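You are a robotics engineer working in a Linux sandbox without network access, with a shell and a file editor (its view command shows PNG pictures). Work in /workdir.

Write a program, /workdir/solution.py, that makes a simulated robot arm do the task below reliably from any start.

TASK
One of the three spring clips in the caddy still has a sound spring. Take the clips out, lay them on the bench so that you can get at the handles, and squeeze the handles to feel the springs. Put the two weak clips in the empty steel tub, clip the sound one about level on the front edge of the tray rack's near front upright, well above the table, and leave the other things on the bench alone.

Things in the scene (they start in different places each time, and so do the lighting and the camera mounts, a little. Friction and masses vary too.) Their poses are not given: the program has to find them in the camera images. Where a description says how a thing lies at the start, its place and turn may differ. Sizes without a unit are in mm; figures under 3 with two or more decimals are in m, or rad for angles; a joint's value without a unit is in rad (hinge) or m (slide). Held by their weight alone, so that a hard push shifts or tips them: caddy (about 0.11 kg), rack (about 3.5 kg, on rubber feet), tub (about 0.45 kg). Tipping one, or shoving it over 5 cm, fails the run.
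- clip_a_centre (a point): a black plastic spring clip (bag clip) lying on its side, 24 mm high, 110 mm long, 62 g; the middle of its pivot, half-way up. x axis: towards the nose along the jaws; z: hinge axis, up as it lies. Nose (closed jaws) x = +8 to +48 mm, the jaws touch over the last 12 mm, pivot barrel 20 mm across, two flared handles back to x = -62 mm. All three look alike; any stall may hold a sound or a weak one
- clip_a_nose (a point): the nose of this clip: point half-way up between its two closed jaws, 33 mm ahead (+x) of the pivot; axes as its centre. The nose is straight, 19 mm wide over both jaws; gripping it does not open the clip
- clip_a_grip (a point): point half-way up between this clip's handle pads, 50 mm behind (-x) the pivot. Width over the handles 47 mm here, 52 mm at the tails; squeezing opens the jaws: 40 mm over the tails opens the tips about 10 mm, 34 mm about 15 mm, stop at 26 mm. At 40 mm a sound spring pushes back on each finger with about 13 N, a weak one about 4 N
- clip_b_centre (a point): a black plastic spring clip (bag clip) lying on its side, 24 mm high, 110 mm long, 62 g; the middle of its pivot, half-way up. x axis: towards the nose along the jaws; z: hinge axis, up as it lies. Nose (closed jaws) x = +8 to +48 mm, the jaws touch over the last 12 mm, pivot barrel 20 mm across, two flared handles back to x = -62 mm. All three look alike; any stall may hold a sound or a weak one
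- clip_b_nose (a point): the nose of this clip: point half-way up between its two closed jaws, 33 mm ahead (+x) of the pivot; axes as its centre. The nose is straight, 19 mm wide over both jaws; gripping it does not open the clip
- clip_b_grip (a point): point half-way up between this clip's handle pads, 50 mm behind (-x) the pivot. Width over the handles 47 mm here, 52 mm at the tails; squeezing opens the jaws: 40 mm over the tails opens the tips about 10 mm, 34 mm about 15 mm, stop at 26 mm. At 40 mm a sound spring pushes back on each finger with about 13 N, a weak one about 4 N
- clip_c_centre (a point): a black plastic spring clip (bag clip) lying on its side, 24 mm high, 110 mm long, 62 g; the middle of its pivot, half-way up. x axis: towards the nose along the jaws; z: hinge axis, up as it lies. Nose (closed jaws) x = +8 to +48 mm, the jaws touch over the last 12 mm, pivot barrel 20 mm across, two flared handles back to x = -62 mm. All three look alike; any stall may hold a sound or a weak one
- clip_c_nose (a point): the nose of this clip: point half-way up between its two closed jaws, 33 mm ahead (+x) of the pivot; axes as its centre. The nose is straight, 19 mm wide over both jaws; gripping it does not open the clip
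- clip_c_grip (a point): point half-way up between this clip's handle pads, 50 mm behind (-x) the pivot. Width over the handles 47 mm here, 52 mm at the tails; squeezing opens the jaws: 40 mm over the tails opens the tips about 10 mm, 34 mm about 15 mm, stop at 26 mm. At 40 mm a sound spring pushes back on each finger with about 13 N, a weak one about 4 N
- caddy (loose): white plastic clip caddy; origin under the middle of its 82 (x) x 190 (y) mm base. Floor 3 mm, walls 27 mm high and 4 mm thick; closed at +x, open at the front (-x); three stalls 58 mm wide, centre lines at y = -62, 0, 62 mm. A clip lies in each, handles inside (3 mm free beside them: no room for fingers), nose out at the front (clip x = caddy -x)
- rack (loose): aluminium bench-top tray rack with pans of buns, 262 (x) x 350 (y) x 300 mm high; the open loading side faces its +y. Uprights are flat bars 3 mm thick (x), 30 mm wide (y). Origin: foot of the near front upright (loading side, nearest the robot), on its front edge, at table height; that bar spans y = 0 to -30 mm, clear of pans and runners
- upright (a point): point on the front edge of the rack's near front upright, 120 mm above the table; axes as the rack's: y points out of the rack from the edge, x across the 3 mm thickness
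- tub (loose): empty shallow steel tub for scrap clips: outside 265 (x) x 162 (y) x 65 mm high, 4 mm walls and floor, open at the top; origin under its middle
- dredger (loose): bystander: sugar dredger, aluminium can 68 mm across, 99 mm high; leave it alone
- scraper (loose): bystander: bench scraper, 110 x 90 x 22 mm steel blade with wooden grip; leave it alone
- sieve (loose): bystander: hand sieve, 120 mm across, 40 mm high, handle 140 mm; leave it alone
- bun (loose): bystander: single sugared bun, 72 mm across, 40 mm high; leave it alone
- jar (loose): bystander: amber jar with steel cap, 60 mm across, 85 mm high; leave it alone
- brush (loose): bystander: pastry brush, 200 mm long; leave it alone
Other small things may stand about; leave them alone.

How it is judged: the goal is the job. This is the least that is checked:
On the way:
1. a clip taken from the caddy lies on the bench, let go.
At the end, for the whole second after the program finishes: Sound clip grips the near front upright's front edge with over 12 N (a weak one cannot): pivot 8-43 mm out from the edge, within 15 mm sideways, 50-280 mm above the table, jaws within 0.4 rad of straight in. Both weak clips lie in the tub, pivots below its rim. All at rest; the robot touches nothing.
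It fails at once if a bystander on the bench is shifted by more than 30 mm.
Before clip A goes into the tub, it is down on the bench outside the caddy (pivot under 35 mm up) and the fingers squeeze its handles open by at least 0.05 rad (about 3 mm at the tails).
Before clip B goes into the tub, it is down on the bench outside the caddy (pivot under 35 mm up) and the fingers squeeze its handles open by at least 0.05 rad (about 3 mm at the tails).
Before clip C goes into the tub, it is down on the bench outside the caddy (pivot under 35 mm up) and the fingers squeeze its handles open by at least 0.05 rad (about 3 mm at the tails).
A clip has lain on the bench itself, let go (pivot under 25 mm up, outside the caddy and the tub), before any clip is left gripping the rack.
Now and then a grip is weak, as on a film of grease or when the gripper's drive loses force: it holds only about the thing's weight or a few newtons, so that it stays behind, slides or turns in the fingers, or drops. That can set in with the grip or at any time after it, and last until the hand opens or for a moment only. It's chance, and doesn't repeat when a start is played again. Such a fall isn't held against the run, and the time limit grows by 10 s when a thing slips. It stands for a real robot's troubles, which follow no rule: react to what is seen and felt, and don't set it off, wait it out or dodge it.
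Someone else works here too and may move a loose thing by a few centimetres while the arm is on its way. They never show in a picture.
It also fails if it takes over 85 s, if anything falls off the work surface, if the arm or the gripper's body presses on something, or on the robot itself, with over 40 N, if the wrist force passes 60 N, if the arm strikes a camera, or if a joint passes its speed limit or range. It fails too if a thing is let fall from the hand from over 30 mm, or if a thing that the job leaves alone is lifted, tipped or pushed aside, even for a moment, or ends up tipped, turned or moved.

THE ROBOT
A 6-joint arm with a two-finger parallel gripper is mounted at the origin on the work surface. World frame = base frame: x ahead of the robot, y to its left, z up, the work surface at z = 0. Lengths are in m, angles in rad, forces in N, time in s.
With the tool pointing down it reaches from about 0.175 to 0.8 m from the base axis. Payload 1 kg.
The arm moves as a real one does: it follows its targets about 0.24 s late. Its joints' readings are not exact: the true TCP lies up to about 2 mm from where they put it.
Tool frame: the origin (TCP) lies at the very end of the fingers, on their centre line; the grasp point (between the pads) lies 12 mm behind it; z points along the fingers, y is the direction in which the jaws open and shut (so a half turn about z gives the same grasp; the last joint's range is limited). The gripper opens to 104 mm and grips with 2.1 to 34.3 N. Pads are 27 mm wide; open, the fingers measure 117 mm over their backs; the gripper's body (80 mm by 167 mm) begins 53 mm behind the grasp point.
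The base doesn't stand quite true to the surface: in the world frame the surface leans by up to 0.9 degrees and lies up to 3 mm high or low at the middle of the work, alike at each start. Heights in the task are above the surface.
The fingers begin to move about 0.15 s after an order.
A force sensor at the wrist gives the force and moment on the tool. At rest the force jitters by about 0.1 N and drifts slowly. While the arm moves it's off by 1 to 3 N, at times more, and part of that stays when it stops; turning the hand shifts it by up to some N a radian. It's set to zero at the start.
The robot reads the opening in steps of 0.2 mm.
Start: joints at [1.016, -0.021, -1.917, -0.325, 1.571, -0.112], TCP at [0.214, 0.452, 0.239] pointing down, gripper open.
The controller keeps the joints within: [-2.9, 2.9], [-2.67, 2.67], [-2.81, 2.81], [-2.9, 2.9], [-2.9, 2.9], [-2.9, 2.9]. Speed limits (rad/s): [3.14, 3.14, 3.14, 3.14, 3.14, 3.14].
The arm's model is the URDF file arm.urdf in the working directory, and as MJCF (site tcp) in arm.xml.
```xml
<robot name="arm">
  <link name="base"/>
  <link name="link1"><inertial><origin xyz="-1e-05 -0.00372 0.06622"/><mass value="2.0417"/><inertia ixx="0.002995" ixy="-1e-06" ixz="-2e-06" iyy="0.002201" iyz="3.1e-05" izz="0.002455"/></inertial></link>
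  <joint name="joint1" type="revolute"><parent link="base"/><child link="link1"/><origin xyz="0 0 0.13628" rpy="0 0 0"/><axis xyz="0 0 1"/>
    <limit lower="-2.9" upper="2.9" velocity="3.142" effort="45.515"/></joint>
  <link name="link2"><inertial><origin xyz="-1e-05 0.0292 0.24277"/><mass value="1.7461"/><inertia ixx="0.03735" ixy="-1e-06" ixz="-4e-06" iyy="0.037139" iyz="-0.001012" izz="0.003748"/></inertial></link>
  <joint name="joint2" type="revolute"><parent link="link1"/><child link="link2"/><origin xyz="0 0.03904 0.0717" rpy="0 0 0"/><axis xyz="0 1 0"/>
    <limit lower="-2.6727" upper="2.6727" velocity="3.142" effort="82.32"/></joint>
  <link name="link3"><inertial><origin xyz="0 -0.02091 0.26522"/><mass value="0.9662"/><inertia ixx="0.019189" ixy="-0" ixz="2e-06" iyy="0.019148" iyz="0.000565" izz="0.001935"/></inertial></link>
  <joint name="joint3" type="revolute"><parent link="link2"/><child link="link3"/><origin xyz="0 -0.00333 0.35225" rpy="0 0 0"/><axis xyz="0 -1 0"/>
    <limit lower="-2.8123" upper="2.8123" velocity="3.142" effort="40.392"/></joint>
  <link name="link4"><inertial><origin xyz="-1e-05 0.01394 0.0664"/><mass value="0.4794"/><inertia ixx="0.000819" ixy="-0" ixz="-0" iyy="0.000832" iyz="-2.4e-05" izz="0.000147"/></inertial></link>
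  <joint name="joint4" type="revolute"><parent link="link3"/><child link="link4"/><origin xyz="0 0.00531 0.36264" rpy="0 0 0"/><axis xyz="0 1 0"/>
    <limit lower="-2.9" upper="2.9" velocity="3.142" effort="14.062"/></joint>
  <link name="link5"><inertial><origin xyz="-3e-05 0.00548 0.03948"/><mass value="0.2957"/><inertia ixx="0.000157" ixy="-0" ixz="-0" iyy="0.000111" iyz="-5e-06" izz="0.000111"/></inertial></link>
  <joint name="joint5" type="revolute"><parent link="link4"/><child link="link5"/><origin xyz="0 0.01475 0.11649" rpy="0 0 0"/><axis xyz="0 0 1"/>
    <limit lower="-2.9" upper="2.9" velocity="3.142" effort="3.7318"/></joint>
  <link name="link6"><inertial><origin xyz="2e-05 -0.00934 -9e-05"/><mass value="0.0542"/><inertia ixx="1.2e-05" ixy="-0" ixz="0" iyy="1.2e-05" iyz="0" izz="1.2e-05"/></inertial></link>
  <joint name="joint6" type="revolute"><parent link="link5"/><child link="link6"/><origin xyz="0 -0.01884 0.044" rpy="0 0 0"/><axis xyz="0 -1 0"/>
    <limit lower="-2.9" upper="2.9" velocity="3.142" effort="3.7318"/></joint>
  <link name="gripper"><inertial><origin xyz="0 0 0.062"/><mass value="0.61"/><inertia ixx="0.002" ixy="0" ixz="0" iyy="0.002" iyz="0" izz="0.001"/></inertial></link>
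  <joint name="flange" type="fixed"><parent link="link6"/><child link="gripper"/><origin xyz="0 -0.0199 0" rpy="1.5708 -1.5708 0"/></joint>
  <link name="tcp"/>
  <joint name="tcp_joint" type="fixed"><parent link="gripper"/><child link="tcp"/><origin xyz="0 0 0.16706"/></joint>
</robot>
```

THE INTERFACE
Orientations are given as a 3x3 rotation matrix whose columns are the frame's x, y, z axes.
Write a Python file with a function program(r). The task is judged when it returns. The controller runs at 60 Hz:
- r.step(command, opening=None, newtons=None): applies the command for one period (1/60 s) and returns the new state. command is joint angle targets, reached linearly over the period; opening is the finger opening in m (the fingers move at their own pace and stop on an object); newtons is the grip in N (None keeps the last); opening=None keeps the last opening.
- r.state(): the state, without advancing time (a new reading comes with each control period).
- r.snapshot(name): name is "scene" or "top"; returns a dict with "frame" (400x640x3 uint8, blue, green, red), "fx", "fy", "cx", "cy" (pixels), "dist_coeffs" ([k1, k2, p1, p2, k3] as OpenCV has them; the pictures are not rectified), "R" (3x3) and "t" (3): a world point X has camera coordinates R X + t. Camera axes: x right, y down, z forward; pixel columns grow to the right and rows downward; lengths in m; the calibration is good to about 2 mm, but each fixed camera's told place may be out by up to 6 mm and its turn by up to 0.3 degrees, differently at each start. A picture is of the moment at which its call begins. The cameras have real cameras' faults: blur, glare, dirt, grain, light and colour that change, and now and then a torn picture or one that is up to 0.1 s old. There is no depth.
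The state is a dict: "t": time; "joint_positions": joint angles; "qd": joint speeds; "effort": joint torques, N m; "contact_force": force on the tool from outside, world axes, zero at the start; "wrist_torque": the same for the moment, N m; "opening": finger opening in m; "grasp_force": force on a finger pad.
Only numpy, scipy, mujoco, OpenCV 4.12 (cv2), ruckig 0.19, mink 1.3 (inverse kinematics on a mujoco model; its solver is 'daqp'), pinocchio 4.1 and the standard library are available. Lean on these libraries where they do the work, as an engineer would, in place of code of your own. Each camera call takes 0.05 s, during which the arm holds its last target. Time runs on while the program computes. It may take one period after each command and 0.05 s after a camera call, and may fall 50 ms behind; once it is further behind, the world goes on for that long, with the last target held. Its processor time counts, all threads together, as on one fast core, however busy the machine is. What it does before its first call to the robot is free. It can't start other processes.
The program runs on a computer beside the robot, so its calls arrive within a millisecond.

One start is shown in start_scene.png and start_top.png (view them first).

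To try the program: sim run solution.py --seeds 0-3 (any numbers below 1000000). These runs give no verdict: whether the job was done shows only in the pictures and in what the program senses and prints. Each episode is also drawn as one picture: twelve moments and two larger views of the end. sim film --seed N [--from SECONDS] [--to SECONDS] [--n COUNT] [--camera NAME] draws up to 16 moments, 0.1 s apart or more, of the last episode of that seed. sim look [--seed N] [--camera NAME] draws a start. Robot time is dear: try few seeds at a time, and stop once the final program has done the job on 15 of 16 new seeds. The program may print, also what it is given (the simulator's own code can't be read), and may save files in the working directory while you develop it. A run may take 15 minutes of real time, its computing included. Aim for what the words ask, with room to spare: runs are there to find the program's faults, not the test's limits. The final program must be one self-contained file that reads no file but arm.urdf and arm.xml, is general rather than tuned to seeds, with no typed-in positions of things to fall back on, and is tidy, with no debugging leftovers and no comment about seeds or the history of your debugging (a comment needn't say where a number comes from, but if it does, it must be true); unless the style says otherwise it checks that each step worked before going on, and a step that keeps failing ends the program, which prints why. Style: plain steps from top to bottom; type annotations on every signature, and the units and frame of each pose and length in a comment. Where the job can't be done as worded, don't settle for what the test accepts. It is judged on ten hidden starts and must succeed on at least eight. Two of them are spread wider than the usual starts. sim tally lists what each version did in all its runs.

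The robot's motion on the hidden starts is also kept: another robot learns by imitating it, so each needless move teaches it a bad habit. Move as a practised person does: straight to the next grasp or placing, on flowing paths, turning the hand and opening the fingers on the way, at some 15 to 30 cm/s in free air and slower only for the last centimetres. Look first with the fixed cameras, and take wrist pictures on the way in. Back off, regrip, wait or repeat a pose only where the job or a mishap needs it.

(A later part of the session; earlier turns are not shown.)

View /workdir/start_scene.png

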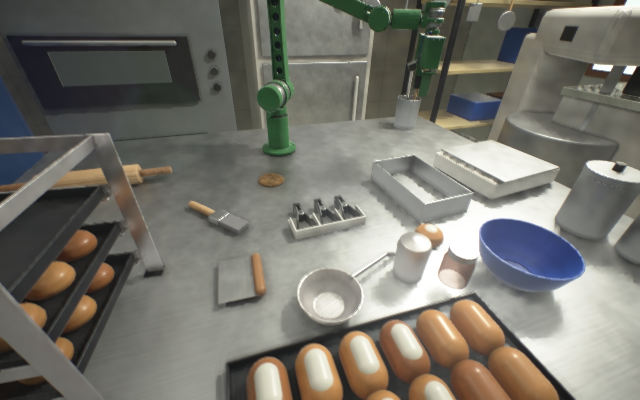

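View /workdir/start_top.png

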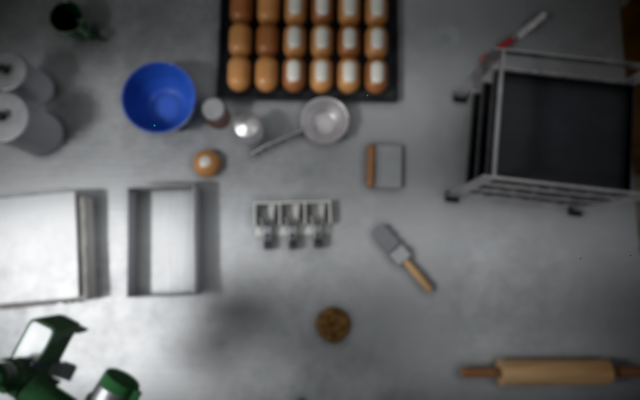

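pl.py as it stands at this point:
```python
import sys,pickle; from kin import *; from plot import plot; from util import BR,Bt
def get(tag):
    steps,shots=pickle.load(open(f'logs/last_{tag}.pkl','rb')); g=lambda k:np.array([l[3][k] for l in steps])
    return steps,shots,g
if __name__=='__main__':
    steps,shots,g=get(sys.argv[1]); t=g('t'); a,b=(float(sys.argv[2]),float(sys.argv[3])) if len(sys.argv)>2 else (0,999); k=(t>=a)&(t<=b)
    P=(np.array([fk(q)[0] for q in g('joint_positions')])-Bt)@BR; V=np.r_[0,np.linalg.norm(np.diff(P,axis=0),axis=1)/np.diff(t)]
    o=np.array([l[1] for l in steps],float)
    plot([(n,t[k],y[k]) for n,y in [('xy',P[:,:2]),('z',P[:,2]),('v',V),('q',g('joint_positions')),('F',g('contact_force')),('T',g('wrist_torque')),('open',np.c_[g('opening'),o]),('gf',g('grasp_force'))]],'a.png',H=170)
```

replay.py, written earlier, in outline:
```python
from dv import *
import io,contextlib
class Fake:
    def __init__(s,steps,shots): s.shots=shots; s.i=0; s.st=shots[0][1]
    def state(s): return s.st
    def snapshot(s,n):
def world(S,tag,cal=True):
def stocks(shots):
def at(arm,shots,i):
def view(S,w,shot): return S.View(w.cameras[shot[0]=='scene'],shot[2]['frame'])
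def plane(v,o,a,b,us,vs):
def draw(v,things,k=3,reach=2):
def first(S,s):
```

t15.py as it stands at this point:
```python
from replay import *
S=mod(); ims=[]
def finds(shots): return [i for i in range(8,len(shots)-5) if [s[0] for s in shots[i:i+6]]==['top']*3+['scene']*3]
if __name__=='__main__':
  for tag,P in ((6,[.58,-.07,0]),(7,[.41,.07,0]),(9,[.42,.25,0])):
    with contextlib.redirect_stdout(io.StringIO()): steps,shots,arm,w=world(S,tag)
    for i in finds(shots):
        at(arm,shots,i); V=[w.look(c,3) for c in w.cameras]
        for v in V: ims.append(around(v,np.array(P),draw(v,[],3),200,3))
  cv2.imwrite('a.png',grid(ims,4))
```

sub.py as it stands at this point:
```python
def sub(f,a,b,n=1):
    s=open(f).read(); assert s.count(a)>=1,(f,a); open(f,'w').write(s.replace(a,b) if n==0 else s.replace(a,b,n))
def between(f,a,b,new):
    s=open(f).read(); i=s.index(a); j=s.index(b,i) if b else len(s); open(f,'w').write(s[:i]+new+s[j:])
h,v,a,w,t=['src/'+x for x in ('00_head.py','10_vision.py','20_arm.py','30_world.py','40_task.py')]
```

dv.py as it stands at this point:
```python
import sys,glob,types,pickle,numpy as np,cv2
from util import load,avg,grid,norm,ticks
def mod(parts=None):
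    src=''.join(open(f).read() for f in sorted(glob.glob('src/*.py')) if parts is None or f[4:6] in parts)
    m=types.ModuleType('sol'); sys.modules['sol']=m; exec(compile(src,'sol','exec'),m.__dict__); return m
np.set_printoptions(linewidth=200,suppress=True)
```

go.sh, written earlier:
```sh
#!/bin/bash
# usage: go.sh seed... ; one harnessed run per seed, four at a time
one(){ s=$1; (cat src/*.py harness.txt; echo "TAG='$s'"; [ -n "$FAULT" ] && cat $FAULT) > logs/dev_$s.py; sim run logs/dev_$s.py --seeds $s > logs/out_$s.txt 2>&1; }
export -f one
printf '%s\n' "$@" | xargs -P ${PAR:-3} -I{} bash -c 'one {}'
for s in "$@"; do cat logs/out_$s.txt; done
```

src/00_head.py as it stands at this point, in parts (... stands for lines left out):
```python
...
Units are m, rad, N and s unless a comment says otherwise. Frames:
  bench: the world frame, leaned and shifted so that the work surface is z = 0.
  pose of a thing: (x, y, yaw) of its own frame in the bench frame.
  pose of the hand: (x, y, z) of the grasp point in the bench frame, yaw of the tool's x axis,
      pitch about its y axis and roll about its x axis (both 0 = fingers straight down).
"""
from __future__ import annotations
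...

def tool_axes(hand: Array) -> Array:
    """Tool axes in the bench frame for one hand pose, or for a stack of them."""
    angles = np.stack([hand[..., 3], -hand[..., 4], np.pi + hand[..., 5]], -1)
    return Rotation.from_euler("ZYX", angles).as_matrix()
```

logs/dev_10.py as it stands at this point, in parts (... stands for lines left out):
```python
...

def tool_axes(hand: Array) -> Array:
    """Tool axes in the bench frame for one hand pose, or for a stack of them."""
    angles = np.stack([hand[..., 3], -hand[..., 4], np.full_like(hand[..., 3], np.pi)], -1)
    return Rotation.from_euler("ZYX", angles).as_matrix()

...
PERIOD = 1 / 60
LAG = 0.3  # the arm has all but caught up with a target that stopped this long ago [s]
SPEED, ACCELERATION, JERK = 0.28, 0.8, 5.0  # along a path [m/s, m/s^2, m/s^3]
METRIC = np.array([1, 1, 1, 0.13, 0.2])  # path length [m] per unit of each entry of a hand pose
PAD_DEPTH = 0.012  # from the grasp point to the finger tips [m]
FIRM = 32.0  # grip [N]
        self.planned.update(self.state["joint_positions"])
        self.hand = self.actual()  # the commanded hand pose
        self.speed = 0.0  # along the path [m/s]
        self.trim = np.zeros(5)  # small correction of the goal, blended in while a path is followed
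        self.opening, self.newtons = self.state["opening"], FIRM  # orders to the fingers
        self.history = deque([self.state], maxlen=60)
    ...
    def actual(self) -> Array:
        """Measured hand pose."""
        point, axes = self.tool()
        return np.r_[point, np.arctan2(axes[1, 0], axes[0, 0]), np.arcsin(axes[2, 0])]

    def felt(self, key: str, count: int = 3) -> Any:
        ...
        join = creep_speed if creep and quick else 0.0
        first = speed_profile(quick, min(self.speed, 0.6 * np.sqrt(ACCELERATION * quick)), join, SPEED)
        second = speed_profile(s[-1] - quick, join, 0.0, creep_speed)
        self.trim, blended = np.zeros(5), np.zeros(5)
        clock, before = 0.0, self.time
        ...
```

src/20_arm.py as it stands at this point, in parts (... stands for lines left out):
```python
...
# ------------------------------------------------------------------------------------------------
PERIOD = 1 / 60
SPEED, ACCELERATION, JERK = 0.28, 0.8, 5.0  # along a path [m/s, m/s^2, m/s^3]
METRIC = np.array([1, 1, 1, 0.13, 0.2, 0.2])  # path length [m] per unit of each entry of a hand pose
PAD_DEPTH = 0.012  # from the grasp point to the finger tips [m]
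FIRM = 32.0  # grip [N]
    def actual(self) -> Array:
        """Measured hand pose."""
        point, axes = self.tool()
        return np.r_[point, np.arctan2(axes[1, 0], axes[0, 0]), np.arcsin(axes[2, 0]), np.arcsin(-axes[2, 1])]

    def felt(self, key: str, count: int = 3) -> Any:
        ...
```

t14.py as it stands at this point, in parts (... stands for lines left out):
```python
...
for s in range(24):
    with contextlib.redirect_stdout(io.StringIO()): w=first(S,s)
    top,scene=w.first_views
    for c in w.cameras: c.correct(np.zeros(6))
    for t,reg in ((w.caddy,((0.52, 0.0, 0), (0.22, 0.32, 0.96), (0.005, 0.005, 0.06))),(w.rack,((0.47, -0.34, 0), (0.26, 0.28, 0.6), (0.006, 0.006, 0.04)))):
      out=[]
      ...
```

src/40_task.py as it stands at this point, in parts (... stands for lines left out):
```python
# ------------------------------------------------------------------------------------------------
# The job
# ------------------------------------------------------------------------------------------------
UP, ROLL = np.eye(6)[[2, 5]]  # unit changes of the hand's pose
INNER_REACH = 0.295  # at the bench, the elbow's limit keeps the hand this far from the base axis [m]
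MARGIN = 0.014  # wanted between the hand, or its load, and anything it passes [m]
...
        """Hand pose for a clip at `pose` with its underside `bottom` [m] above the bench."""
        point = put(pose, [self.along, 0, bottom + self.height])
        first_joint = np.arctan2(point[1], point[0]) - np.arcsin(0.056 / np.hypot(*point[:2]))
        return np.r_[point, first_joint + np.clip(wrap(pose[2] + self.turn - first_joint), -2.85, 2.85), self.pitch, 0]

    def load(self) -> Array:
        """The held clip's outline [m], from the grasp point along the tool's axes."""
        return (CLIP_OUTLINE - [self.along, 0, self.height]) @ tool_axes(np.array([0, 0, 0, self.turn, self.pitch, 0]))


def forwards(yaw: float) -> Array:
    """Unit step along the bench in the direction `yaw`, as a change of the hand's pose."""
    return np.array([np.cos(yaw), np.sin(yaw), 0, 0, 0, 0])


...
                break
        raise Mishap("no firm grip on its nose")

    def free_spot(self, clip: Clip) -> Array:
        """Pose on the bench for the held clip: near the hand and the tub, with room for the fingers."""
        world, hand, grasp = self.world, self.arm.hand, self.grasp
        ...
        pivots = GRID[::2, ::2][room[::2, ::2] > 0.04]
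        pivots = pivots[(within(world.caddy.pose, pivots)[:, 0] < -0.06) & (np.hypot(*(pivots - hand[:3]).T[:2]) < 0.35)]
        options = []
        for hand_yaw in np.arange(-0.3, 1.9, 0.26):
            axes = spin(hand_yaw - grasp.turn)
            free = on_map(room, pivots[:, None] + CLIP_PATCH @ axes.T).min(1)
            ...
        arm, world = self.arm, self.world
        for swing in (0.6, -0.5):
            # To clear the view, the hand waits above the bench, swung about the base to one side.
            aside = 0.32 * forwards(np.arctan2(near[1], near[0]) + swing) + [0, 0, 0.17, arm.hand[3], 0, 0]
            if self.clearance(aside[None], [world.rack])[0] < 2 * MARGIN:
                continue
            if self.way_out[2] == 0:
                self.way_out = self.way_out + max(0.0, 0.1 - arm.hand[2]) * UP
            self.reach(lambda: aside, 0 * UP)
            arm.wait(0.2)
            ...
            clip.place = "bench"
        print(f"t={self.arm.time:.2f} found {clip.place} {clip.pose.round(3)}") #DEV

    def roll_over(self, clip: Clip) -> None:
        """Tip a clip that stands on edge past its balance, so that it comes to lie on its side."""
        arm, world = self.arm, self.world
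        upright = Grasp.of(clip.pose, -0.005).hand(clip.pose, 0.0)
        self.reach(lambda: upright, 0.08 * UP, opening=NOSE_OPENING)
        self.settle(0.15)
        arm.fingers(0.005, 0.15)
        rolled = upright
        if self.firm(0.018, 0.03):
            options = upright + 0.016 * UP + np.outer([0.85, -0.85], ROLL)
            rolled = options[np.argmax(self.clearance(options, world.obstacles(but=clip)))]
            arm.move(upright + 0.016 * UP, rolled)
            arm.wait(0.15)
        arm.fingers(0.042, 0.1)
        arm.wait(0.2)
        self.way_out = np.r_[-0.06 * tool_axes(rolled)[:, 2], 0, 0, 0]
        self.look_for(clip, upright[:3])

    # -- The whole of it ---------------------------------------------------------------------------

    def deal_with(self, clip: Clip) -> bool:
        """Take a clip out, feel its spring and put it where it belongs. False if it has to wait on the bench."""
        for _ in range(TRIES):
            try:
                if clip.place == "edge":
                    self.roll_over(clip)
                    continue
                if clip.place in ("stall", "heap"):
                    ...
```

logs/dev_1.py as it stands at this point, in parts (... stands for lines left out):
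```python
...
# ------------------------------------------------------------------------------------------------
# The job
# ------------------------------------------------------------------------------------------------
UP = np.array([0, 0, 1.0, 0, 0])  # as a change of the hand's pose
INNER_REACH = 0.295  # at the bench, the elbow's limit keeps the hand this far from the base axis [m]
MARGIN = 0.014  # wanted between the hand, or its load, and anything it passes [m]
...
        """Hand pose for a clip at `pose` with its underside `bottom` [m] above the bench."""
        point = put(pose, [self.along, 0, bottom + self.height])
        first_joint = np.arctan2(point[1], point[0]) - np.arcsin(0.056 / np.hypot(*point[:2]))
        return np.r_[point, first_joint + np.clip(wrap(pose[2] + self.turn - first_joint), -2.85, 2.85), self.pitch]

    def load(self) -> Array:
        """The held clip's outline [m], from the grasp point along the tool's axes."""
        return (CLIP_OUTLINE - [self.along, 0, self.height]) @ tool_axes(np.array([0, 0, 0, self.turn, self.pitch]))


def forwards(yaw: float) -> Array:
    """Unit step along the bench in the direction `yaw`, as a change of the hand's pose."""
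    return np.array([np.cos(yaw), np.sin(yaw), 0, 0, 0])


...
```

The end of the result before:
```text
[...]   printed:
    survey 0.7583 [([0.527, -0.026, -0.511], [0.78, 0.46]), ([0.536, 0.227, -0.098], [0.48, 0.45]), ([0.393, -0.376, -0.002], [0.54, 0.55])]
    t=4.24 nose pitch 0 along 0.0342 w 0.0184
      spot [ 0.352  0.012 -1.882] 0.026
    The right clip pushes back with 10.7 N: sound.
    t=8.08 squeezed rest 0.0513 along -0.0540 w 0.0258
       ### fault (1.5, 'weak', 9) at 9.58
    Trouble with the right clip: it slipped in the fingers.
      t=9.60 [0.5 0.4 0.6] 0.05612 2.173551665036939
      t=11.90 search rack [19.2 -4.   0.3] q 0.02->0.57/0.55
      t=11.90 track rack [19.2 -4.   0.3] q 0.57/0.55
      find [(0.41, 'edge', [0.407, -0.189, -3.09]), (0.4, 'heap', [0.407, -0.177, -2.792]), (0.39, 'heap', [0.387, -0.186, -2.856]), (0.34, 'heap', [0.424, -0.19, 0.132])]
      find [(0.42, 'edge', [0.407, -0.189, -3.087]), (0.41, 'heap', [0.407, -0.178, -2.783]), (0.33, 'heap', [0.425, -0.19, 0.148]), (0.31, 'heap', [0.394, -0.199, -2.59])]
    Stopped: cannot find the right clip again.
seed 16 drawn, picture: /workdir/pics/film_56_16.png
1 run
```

```bash
cd /workdir && sim film --seed 15 --from 15.8 --to 19.2 --n 12; python pl.py 15 14 21; cp a.png b.png; python - <<'E'
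from replay import *
from t15 import finds
S=mod(); ims=[]
with contextlib.redirect_stdout(io.StringIO()): steps,shots,arm,w=world(S,16)
for i in finds(shots):
    at(arm,shots,i); V=[w.look(c,3) for c in w.cameras]
    for v in V: ims.append(around(v,np.array([.4,-.19,0]),draw(v,[],4),200,4))
cv2.imwrite('a.png',grid(ims,4))
E
ls -t pics | head -2
```

View /workdir/a.png

View /workdir/b.png

View /workdir/pics/part_3_15.png

```text
picture: /workdir/pics/part_3_15.png
part_3_15.png
film_53_7.png
```

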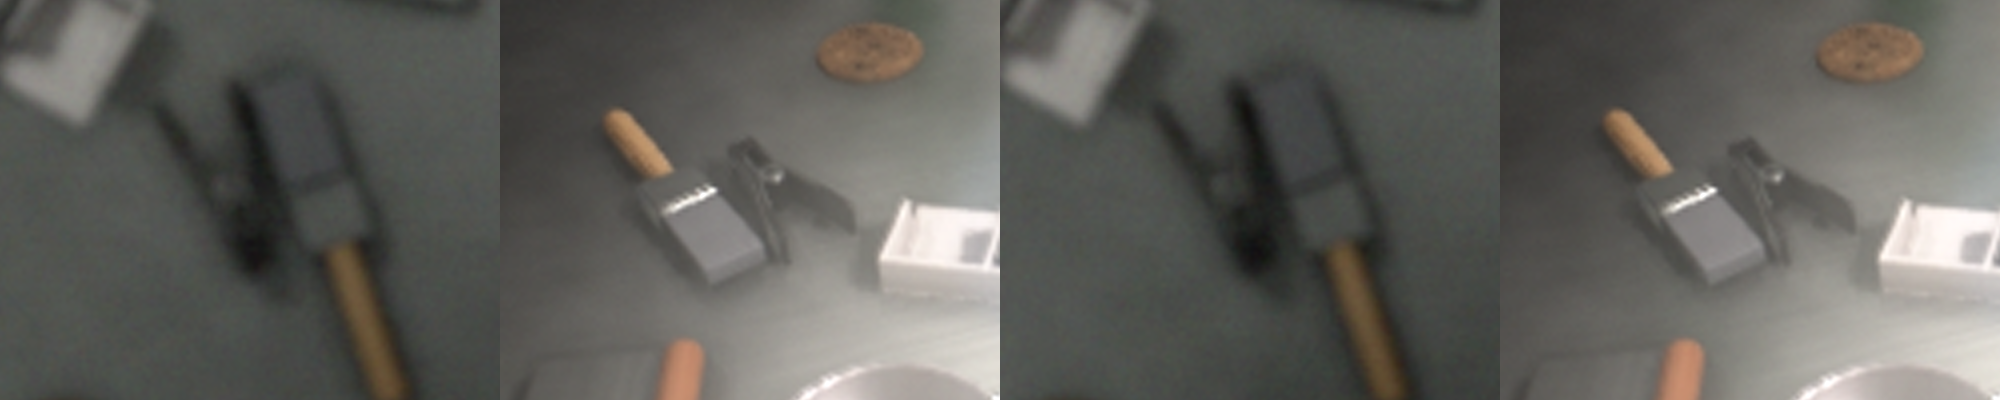

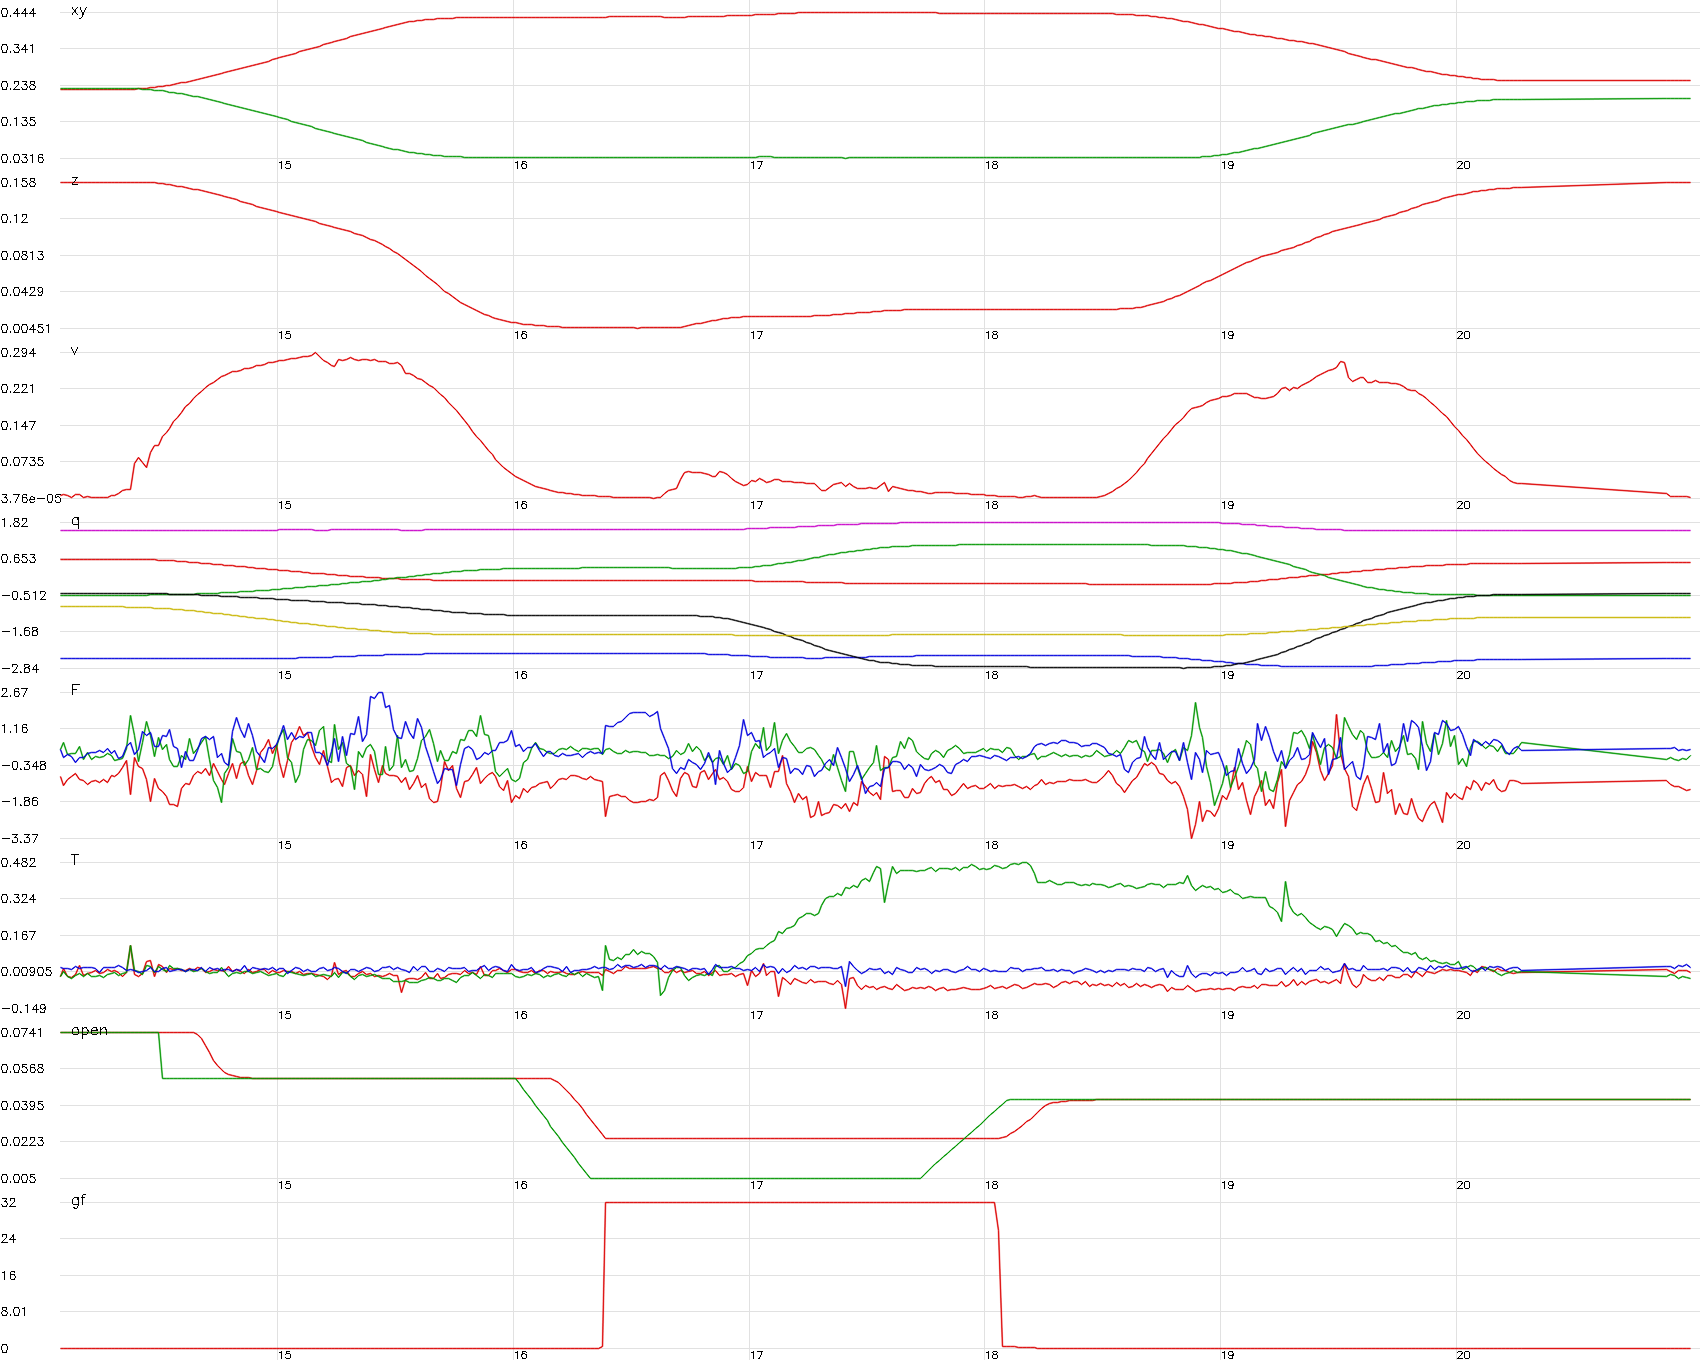

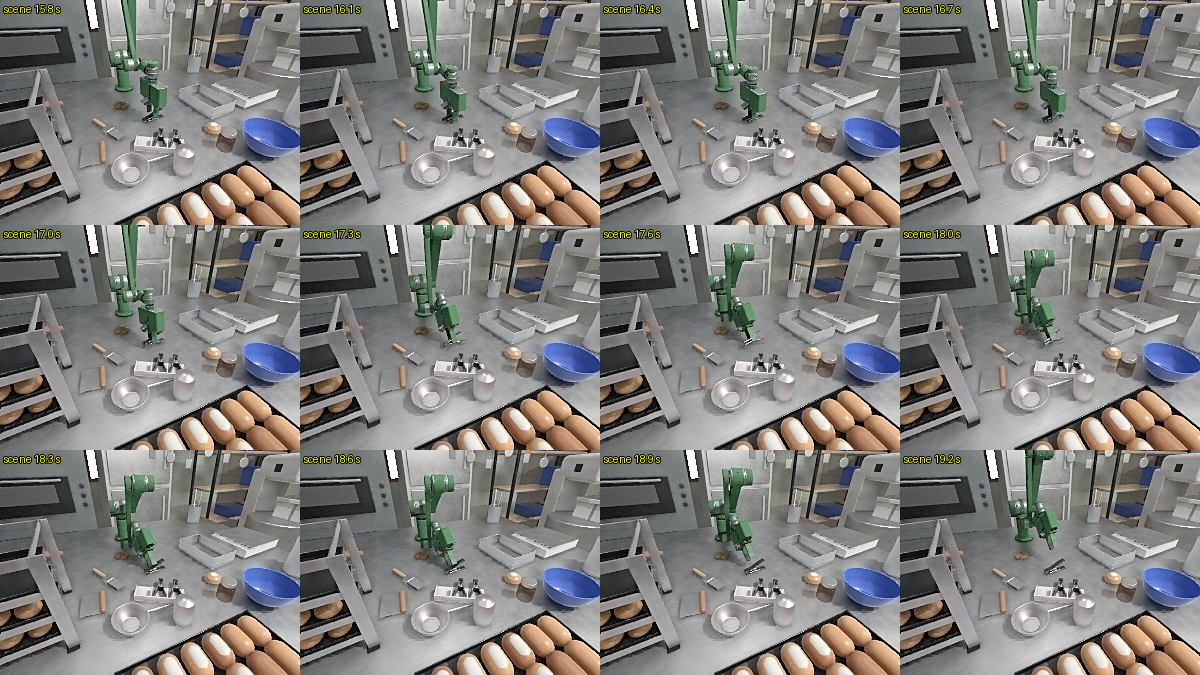

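```bash
cd /workdir && python - <<'E'
from sub import *
sub(h,"""yaw of the tool's x axis,
      pitch about its y axis and roll about its x axis (both 0 = fingers straight down).""","""yaw of the tool's x axis,
      and pitch about the tool's y axis (0 = fingers straight down).""")
sub(h,"np.pi + hand[..., 5]]","np.full_like(hand[..., 3], np.pi)]")
sub(a,"[1, 1, 1, 0.13, 0.2, 0.2]","[1, 1, 1, 0.13, 0.2]")
sub(a,"np.zeros(6)","np.zeros(5)",0)
sub(a,"np.arcsin(axes[2, 0]), np.arcsin(-axes[2, 1])]","np.arcsin(axes[2, 0])]")
sub(t,"UP, ROLL = np.eye(6)[[2, 5]]  # unit changes of the hand's pose","UP = np.array([0, 0, 1.0, 0, 0])  # as a change of the hand's pose")
sub(t,"-2.85, 2.85), self.pitch, 0]","-2.85, 2.85), self.pitch]")
sub(t,"self.turn, self.pitch, 0]))","self.turn, self.pitch]))")
sub(t,"np.sin(yaw), 0, 0, 0, 0])","np.sin(yaw), 0, 0, 0])")
sub(t,"[0, 0, 0.17, arm.hand[3], 0, 0]","[0, 0, 0.17, arm.hand[3], 0]")
sub(t,"""if self.way_out[2] == 0:
                self.way_out = self.way_out + max(0.0, 0.1 - arm.hand[2]) * UP""","self.way_out = self.way_out + max(0.0, 0.1 - arm.hand[2]) * UP")
between(t,"    def roll_over(","    # -- The whole of it",'''    def topple(self, clip: Clip) -> None:
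        """Push a clip that stands on edge over by its upper handle, towards the side with more room."""
        room = self.world.room(but=clip)
        side = max((-1, 1), key=lambda s: on_map(room, put(clip.pose, CLIP_PATCH + 0.035 * s * Y)).mean())
        push = side * forwards(clip.pose[2] + np.pi / 2)
        above = Grasp.of(clip.pose, -0.03).hand(clip.pose, 0.024)
        self.reach(lambda: above - 0.032 * push, 0.06 * UP, opening=0.002)
        self.arm.move(above + 0.01 * push + 0.006 * UP)
        self.look_for(clip, above[:3])

''')
sub(t,"self.roll_over(clip)","self.topple(clip)")
E
FAULT=1 PAR=4 ./go.sh 11 15 | grep -v -e calib -e 'spot [ctr]' -e 'search tub'
```

```text
seed 11: ran (34.47 s, 2.05 s of it while the program computed)
  peaks (forces smoothed over 0.04 s; joint_speed as a share of its limit): {'wrist_N': 11.28, 'joint_speed': 0.74}
  printed:
    survey 0.5917 [([0.497, -0.043, -0.518], [0.74, 0.8]), ([0.382, 0.359, 0.034], [0.35, 0.59]), ([0.458, -0.342, -0.072], [0.59, 0.4])]
    t=4.09 nose pitch 0 along 0.0336 w 0.0184
      spot [ 0.352  0.02  -1.882] 0.031
    The right clip pushes back with 2.6 N: weak.
    t=7.86 squeezed rest 0.0513 along -0.0540 w 0.0255
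       ### fault (0.75, 'slide', 9) at 8.61
    Trouble with the right clip: it slipped in the fingers.
      t=8.64 [-0.4  0.   1.4] 0.0437 1.635929828044027
      spot [ 0.352  0.02  -1.882] 0.031
      find [(0.71, 'edge', [0.375, -0.01, -1.571]), (0.58, 'edge', [0.38, -0.008, -1.41]), (0.54, 'heap', [0.372, -0.013, -1.415]), (0.46, 'edge', [0.373, -0.031, -1.668])]
    t=13.29 found edge [ 0.375 -0.01  -1.571]
      find [(0.63, 'edge', [0.354, -0.014, -1.234]), (0.52, 'heap', [0.347, -0.018, -1.214]), (0.5, 'edge', [0.34, -0.013, -1.527]), (0.49, 'edge', [0.342, 0.001, -1.211])]
    t=17.91 found edge [ 0.354 -0.014 -1.234]
      find [(0.67, 'edge', [0.333, -0.022, -0.891]), (0.53, 'heap', [0.332, -0.027, -0.862]), (0.51, 'edge', [0.342, -0.033, -0.887]), (0.48, 'edge', [0.326, -0.014, 2.257])]
    t=22.38 found edge [ 0.333 -0.022 -0.891]
      find [(0.66, 'edge', [0.348, -0.012, -1.238]), (0.57, 'edge', [0.353, -0.009, -1.039]), (0.55, 'heap', [0.347, -0.02, -1.194]), (0.52, 'heap', [0.346, -0.015, -0.967])]
    t=27.49 found edge [ 0.348 -0.012 -1.238]
      find [(0.69, 'edge', [0.368, -0.007, -1.537]), (0.65, 'edge', [0.37, -0.006, -1.465]), (0.52, 'edge', [0.37, -0.028, -1.693]), (0.5, 'heap', [0.365, -0.01, -1.374])]
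    t=32.63 found edge [ 0.368 -0.007 -1.537]
    Stopped: the right clip keeps slipping.
seed 11 drawn, picture: /workdir/pics/film_58_11.png
1 run
seed 15: ran (35.82 s, 2.48 s of it while the program computed)
  peaks (forces smoothed over 0.04 s; joint_speed as a share of its limit): {'wrist_N': 12.6, 'joint_speed': 0.7}
  printed:
    survey 0.65 [([0.609, -0.01, -0.512], [0.67, 0.57]), ([0.406, 0.371, 0.114], [0.46, 0.54]), ([0.445, -0.334, 0.095], [0.47, 0.56])]
      t=4.13 track tub [-0.1 -2.2  1. ] q 0.49/0.50
    t=4.22 nose pitch 0 along 0.0341 w 0.0184
      spot [ 0.44   0.052 -1.622] 0.033
    The right clip pushes back with 2.6 N: weak.
    t=8.10 squeezed rest 0.0513 along -0.0540 w 0.0253
       ### fault (0.75, 'slide', 9) at 8.85
    Trouble with the right clip: it slipped in the fingers.
      t=8.88 [-0.1 -0.   0.8] 0.043930000000000004 1.6223549922870006
      spot [ 0.416  0.028 -1.622] 0.03
      find [(0.71, 'edge', [0.43, 0.027, -1.453]), (0.66, 'edge', [0.434, 0.029, -1.304]), (0.59, 'heap', [0.424, 0.022, -1.37]), (0.5, 'edge', [0.429, 0.039, 1.642])]
    t=13.68 found edge [ 0.43   0.027 -1.453]
      find [(0.72, 'edge', [0.408, 0.023, -1.098]), (0.57, 'edge', [0.398, 0.02, -1.338]), (0.56, 'heap', [0.409, 0.022, -1.015]), (0.53, 'edge', [0.402, 0.034, 2.012])]
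    t=18.55 found edge [ 0.408  0.023 -1.098]
      find [(0.68, 'edge', [0.39, 0.011, -0.745]), (0.58, 'edge', [0.38, 0.02, 2.376]), (0.54, 'edge', [0.402, -0.0, -0.754]), (0.47, 'heap', [0.376, 0.016, 2.557])]
    t=23.17 found edge [ 0.39   0.011 -0.745]
      find [(0.72, 'edge', [0.404, 0.024, -1.06]), (0.57, 'heap', [0.404, 0.024, -0.949]), (0.54, 'edge', [0.393, 0.02, -1.331]), (0.53, 'edge', [0.413, 0.013, -1.064])]
    t=28.56 found edge [ 0.404  0.024 -1.06 ]
      find [(0.7, 'edge', [0.386, 0.011, -0.704]), (0.68, 'edge', [0.381, 0.015, -0.701]), (0.56, 'edge', [0.376, 0.019, 2.418]), (0.48, 'heap', [0.378, 0.013, 2.591])]
    t=33.86 found edge [ 0.386  0.011 -0.704]
    Stopped: the right clip keeps slipping.
seed 15 drawn, picture: /workdir/pics/film_57_15.png
1 run
```

```bash
cd /workdir && python - <<'E'
from sub import *
sub(h,"""yaw of the tool's x axis,
      and pitch about the tool's y axis (0 = fingers straight down).""","""yaw of the tool's x axis,
      pitch about its y axis and roll about its x axis (both 0 = fingers straight down).""")
sub(h,"np.full_like(hand[..., 3], np.pi)]","np.pi + hand[..., 5]]")
sub(a,"[1, 1, 1, 0.13, 0.2]","[1, 1, 1, 0.13, 0.2, 0.3]")
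sub(a,"np.zeros(5)","np.zeros(6)",0)
sub(a,"np.arcsin(axes[2, 0])]","np.arcsin(axes[2, 0]), np.arcsin(-axes[2, 1])]")
sub(t,"UP = np.array([0, 0, 1.0, 0, 0])  # as a change of the hand's pose","UP, ROLL = np.eye(6)[[2, 5]]  # unit changes of the hand's pose")
sub(t,"-2.85, 2.85), self.pitch]","-2.85, 2.85), self.pitch, 0]")
sub(t,"self.turn, self.pitch]))","self.turn, self.pitch, 0]))")
sub(t,"np.sin(yaw), 0, 0, 0])","np.sin(yaw), 0, 0, 0, 0])")
sub(t,"[0, 0, 0.17, arm.hand[3], 0]","[0, 0, 0.17, arm.hand[3], 0, 0]")
sub(t,"self.way_out = self.way_out + max(0.0, 0.1 - arm.hand[2]) * UP","self.way_out = self.way_out + max(0.0, 0.1 - arm.hand[2] - self.way_out[2]) * UP")
sub(t,"def free_spot(self, clip: Clip) -> Array:","def free_spot(self, clip: Clip, hand_yaws: Vector = np.arange(-0.3, 1.9, 0.26)) -> Array:")
sub(t,"for hand_yaw in np.arange(-0.3, 1.9, 0.26):","for hand_yaw in hand_yaws:")
between(t,"    def topple(","    # -- The whole of it",'''    def roll_over(self, clip: Clip) -> None:
        """Lean a clip that stands on edge past its balance, so that it comes to lie on its side."""
        arm, world = self.arm, self.world
        grasp, raised = Grasp.of(clip.pose, -0.025), 0.015  # by its upper handle, this much higher than usual [m]
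        self.reach(lambda: grasp.hand(clip.pose, raised), 0.08 * UP, opening=NOSE_OPENING)
        self.settle(0.15)
        arm.fingers(0.005, 0.15)
        if not self.firm(0.018, 0.03):
            arm.fingers(NOSE_OPENING, 0.3)
            raise Mishap("no firm grip on its sides")
        self.hold(clip, grasp, 0 * UP)
        # The wrist has most room to lean sideways, so the clip is first turned to point along the arm.
        spot = self.free_spot(clip, np.arctan2(arm.hand[1], arm.hand[0]) + np.array([-0.2, 0.0, 0.2]))
        options = grasp.hand(spot, raised) + np.outer([0.82, -0.82], ROLL)
        lowest = options[:, :3] + [0, 0.084, -0.073] * np.array([[1, -1, 1], [1, 1, 1]])[:, None] @ tool_axes(options).transpose(0, 2, 1)
        leaning = options[np.argmax(self.clearance(options, world.obstacles()))]
        arm.move(arm.hand + 0.05 * UP, leaning + 0.05 * UP, leaning)
        arm.wait(0.2)
        self.let_go(clip, "heap", spot, 0.0)
        arm.fingers(0.036, 0.05)
        arm.wait(0.2)
        arm.move(leaning - 0.07 * np.r_[tool_axes(leaning)[:, 2], 0, 0, 0])
        self.look_for(clip, leaning[:3])

''')
s=open(t).read(); i=s.index("        lowest = options"); j=s.index("        leaning = options"); open(t,'w').write(s[:i]+s[j:])
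sub(t,"self.topple(clip)","self.roll_over(clip)")
E
cat > t20.py <<'E'
from dv import *
S=mod()
class R:
    def __init__(s): s.q=np.array([1.016,-0.021,-1.917,-0.325,1.571,-0.112]); s.t=0; s.log=[]
    def state(s): return dict(t=s.t,joint_positions=s.q,qd=0*s.q,opening=.1)
    def step(s,q,o,n): s.q=np.array(q); s.t+=1/60; s.log.append(s.q); return s.state()
for r in (.3,.36,.45):
  for yaw in (-.2,0,.2):
    for roll in (.82,-.82):
        b=R(); arm=S.Arm(b); h=np.array([r,0,.031,1.5,0,0]); arm.move(h+.1*S.UP,h); b.log=[]
        g=np.array([r,0,.031,yaw,0,roll]); arm.move(h+.05*S.UP,g+.05*S.UP,g); e=np.abs(arm.actual()-g).max()
        arm.move(g-.07*np.r_[S.tool_axes(g)[:,2],0,0,0]); arm.move(arm.hand+.02*S.UP,np.array([.26,.18,.17,yaw,0,0]))
        Q=np.array(b.log); print(r,yaw,roll,np.abs(Q).max(0).round(2),(np.abs(np.diff(Q,axis=0)).max(0)*60).round(1),round(e,4))
E
python t20.py
```

```text
0.3 -0.2 0.82 [0.8  0.74 2.77 1.24 2.29 1.68] [1.2 1.4 0.6 1.9 0.9 1.3] 0.0
0.3 -0.2 -0.82 [0.44 0.54 2.81 1.49 1.57 1.68] [0.6 1.3 0.9 2.4 1.  2.3] 0.0
0.3 0 0.82 [0.73 0.67 2.77 1.24 2.22 1.68] [1.2 1.4 0.6 2.  0.9 1.2] 0.0
0.3 0 -0.82 [0.45 0.54 2.81 1.59 1.57 1.68] [0.6 1.3 0.7 2.4 1.1 2.2] 0.0
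0.3 0.2 0.82 [0.66 0.62 2.77 1.24 2.13 1.68] [1.1 1.4 0.6 2.  0.8 1.2] 0.0
0.3 0.2 -0.82 [0.47 0.54 2.81 1.75 1.57 1.68] [0.6 1.4 0.5 2.1 1.2 2.1] 0.0
0.36 -0.2 0.82 [0.68 0.61 2.71 1.2  2.33 1.65] [1.1 1.  0.6 1.6 0.9 1.3] 0.0
0.36 -0.2 -0.82 [0.44 0.54 2.71 1.52 1.57 1.65] [0.5 0.9 0.8 2.3 1.  2.2] 0.0
0.36 0 0.82 [0.63 0.58 2.65 1.2  2.26 1.65] [1.1 1.  0.6 1.7 0.9 1.2] 0.0
0.36 0 -0.82 [0.44 0.54 2.72 1.61 1.57 1.65] [0.6 0.9 0.7 2.2 1.1 2.2] 0.0
0.36 0.2 0.82 [0.57 0.56 2.61 1.2  2.18 1.65] [1.1 1.  0.7 1.7 0.9 1.1] 0.0
0.36 0.2 -0.82 [0.44 0.54 2.73 1.72 1.57 1.65] [0.6 1.  0.4 1.7 1.2 2. ] 0.0
0.45 -0.2 0.82 [0.56 0.54 2.63 1.1  2.36 1.62] [1.  0.8 0.7 1.7 1.  1.3] 0.0
0.45 -0.2 -0.82 [0.44 0.54 2.55 1.42 1.57 1.62] [0.4 0.7 0.8 2.2 1.  2.2] 0.0
0.45 0 0.82 [0.52 0.54 2.59 1.1  2.3  1.62] [1.  0.7 0.7 1.4 1.  1.2] 0.0
0.45 0 -0.82 [0.44 0.54 2.55 1.49 1.57 1.62] [0.4 0.7 0.6 2.  1.1 2.1] 0.0
0.45 0.2 0.82 [0.48 0.54 2.57 1.1  2.22 1.62] [1.  0.8 0.8 1.5 0.9 1.1] 0.0
0.45 0.2 -0.82 [0.44 0.55 2.55 1.59 1.57 1.62] [0.4 0.7 0.4 1.4 1.1 1.8] 0.0
```

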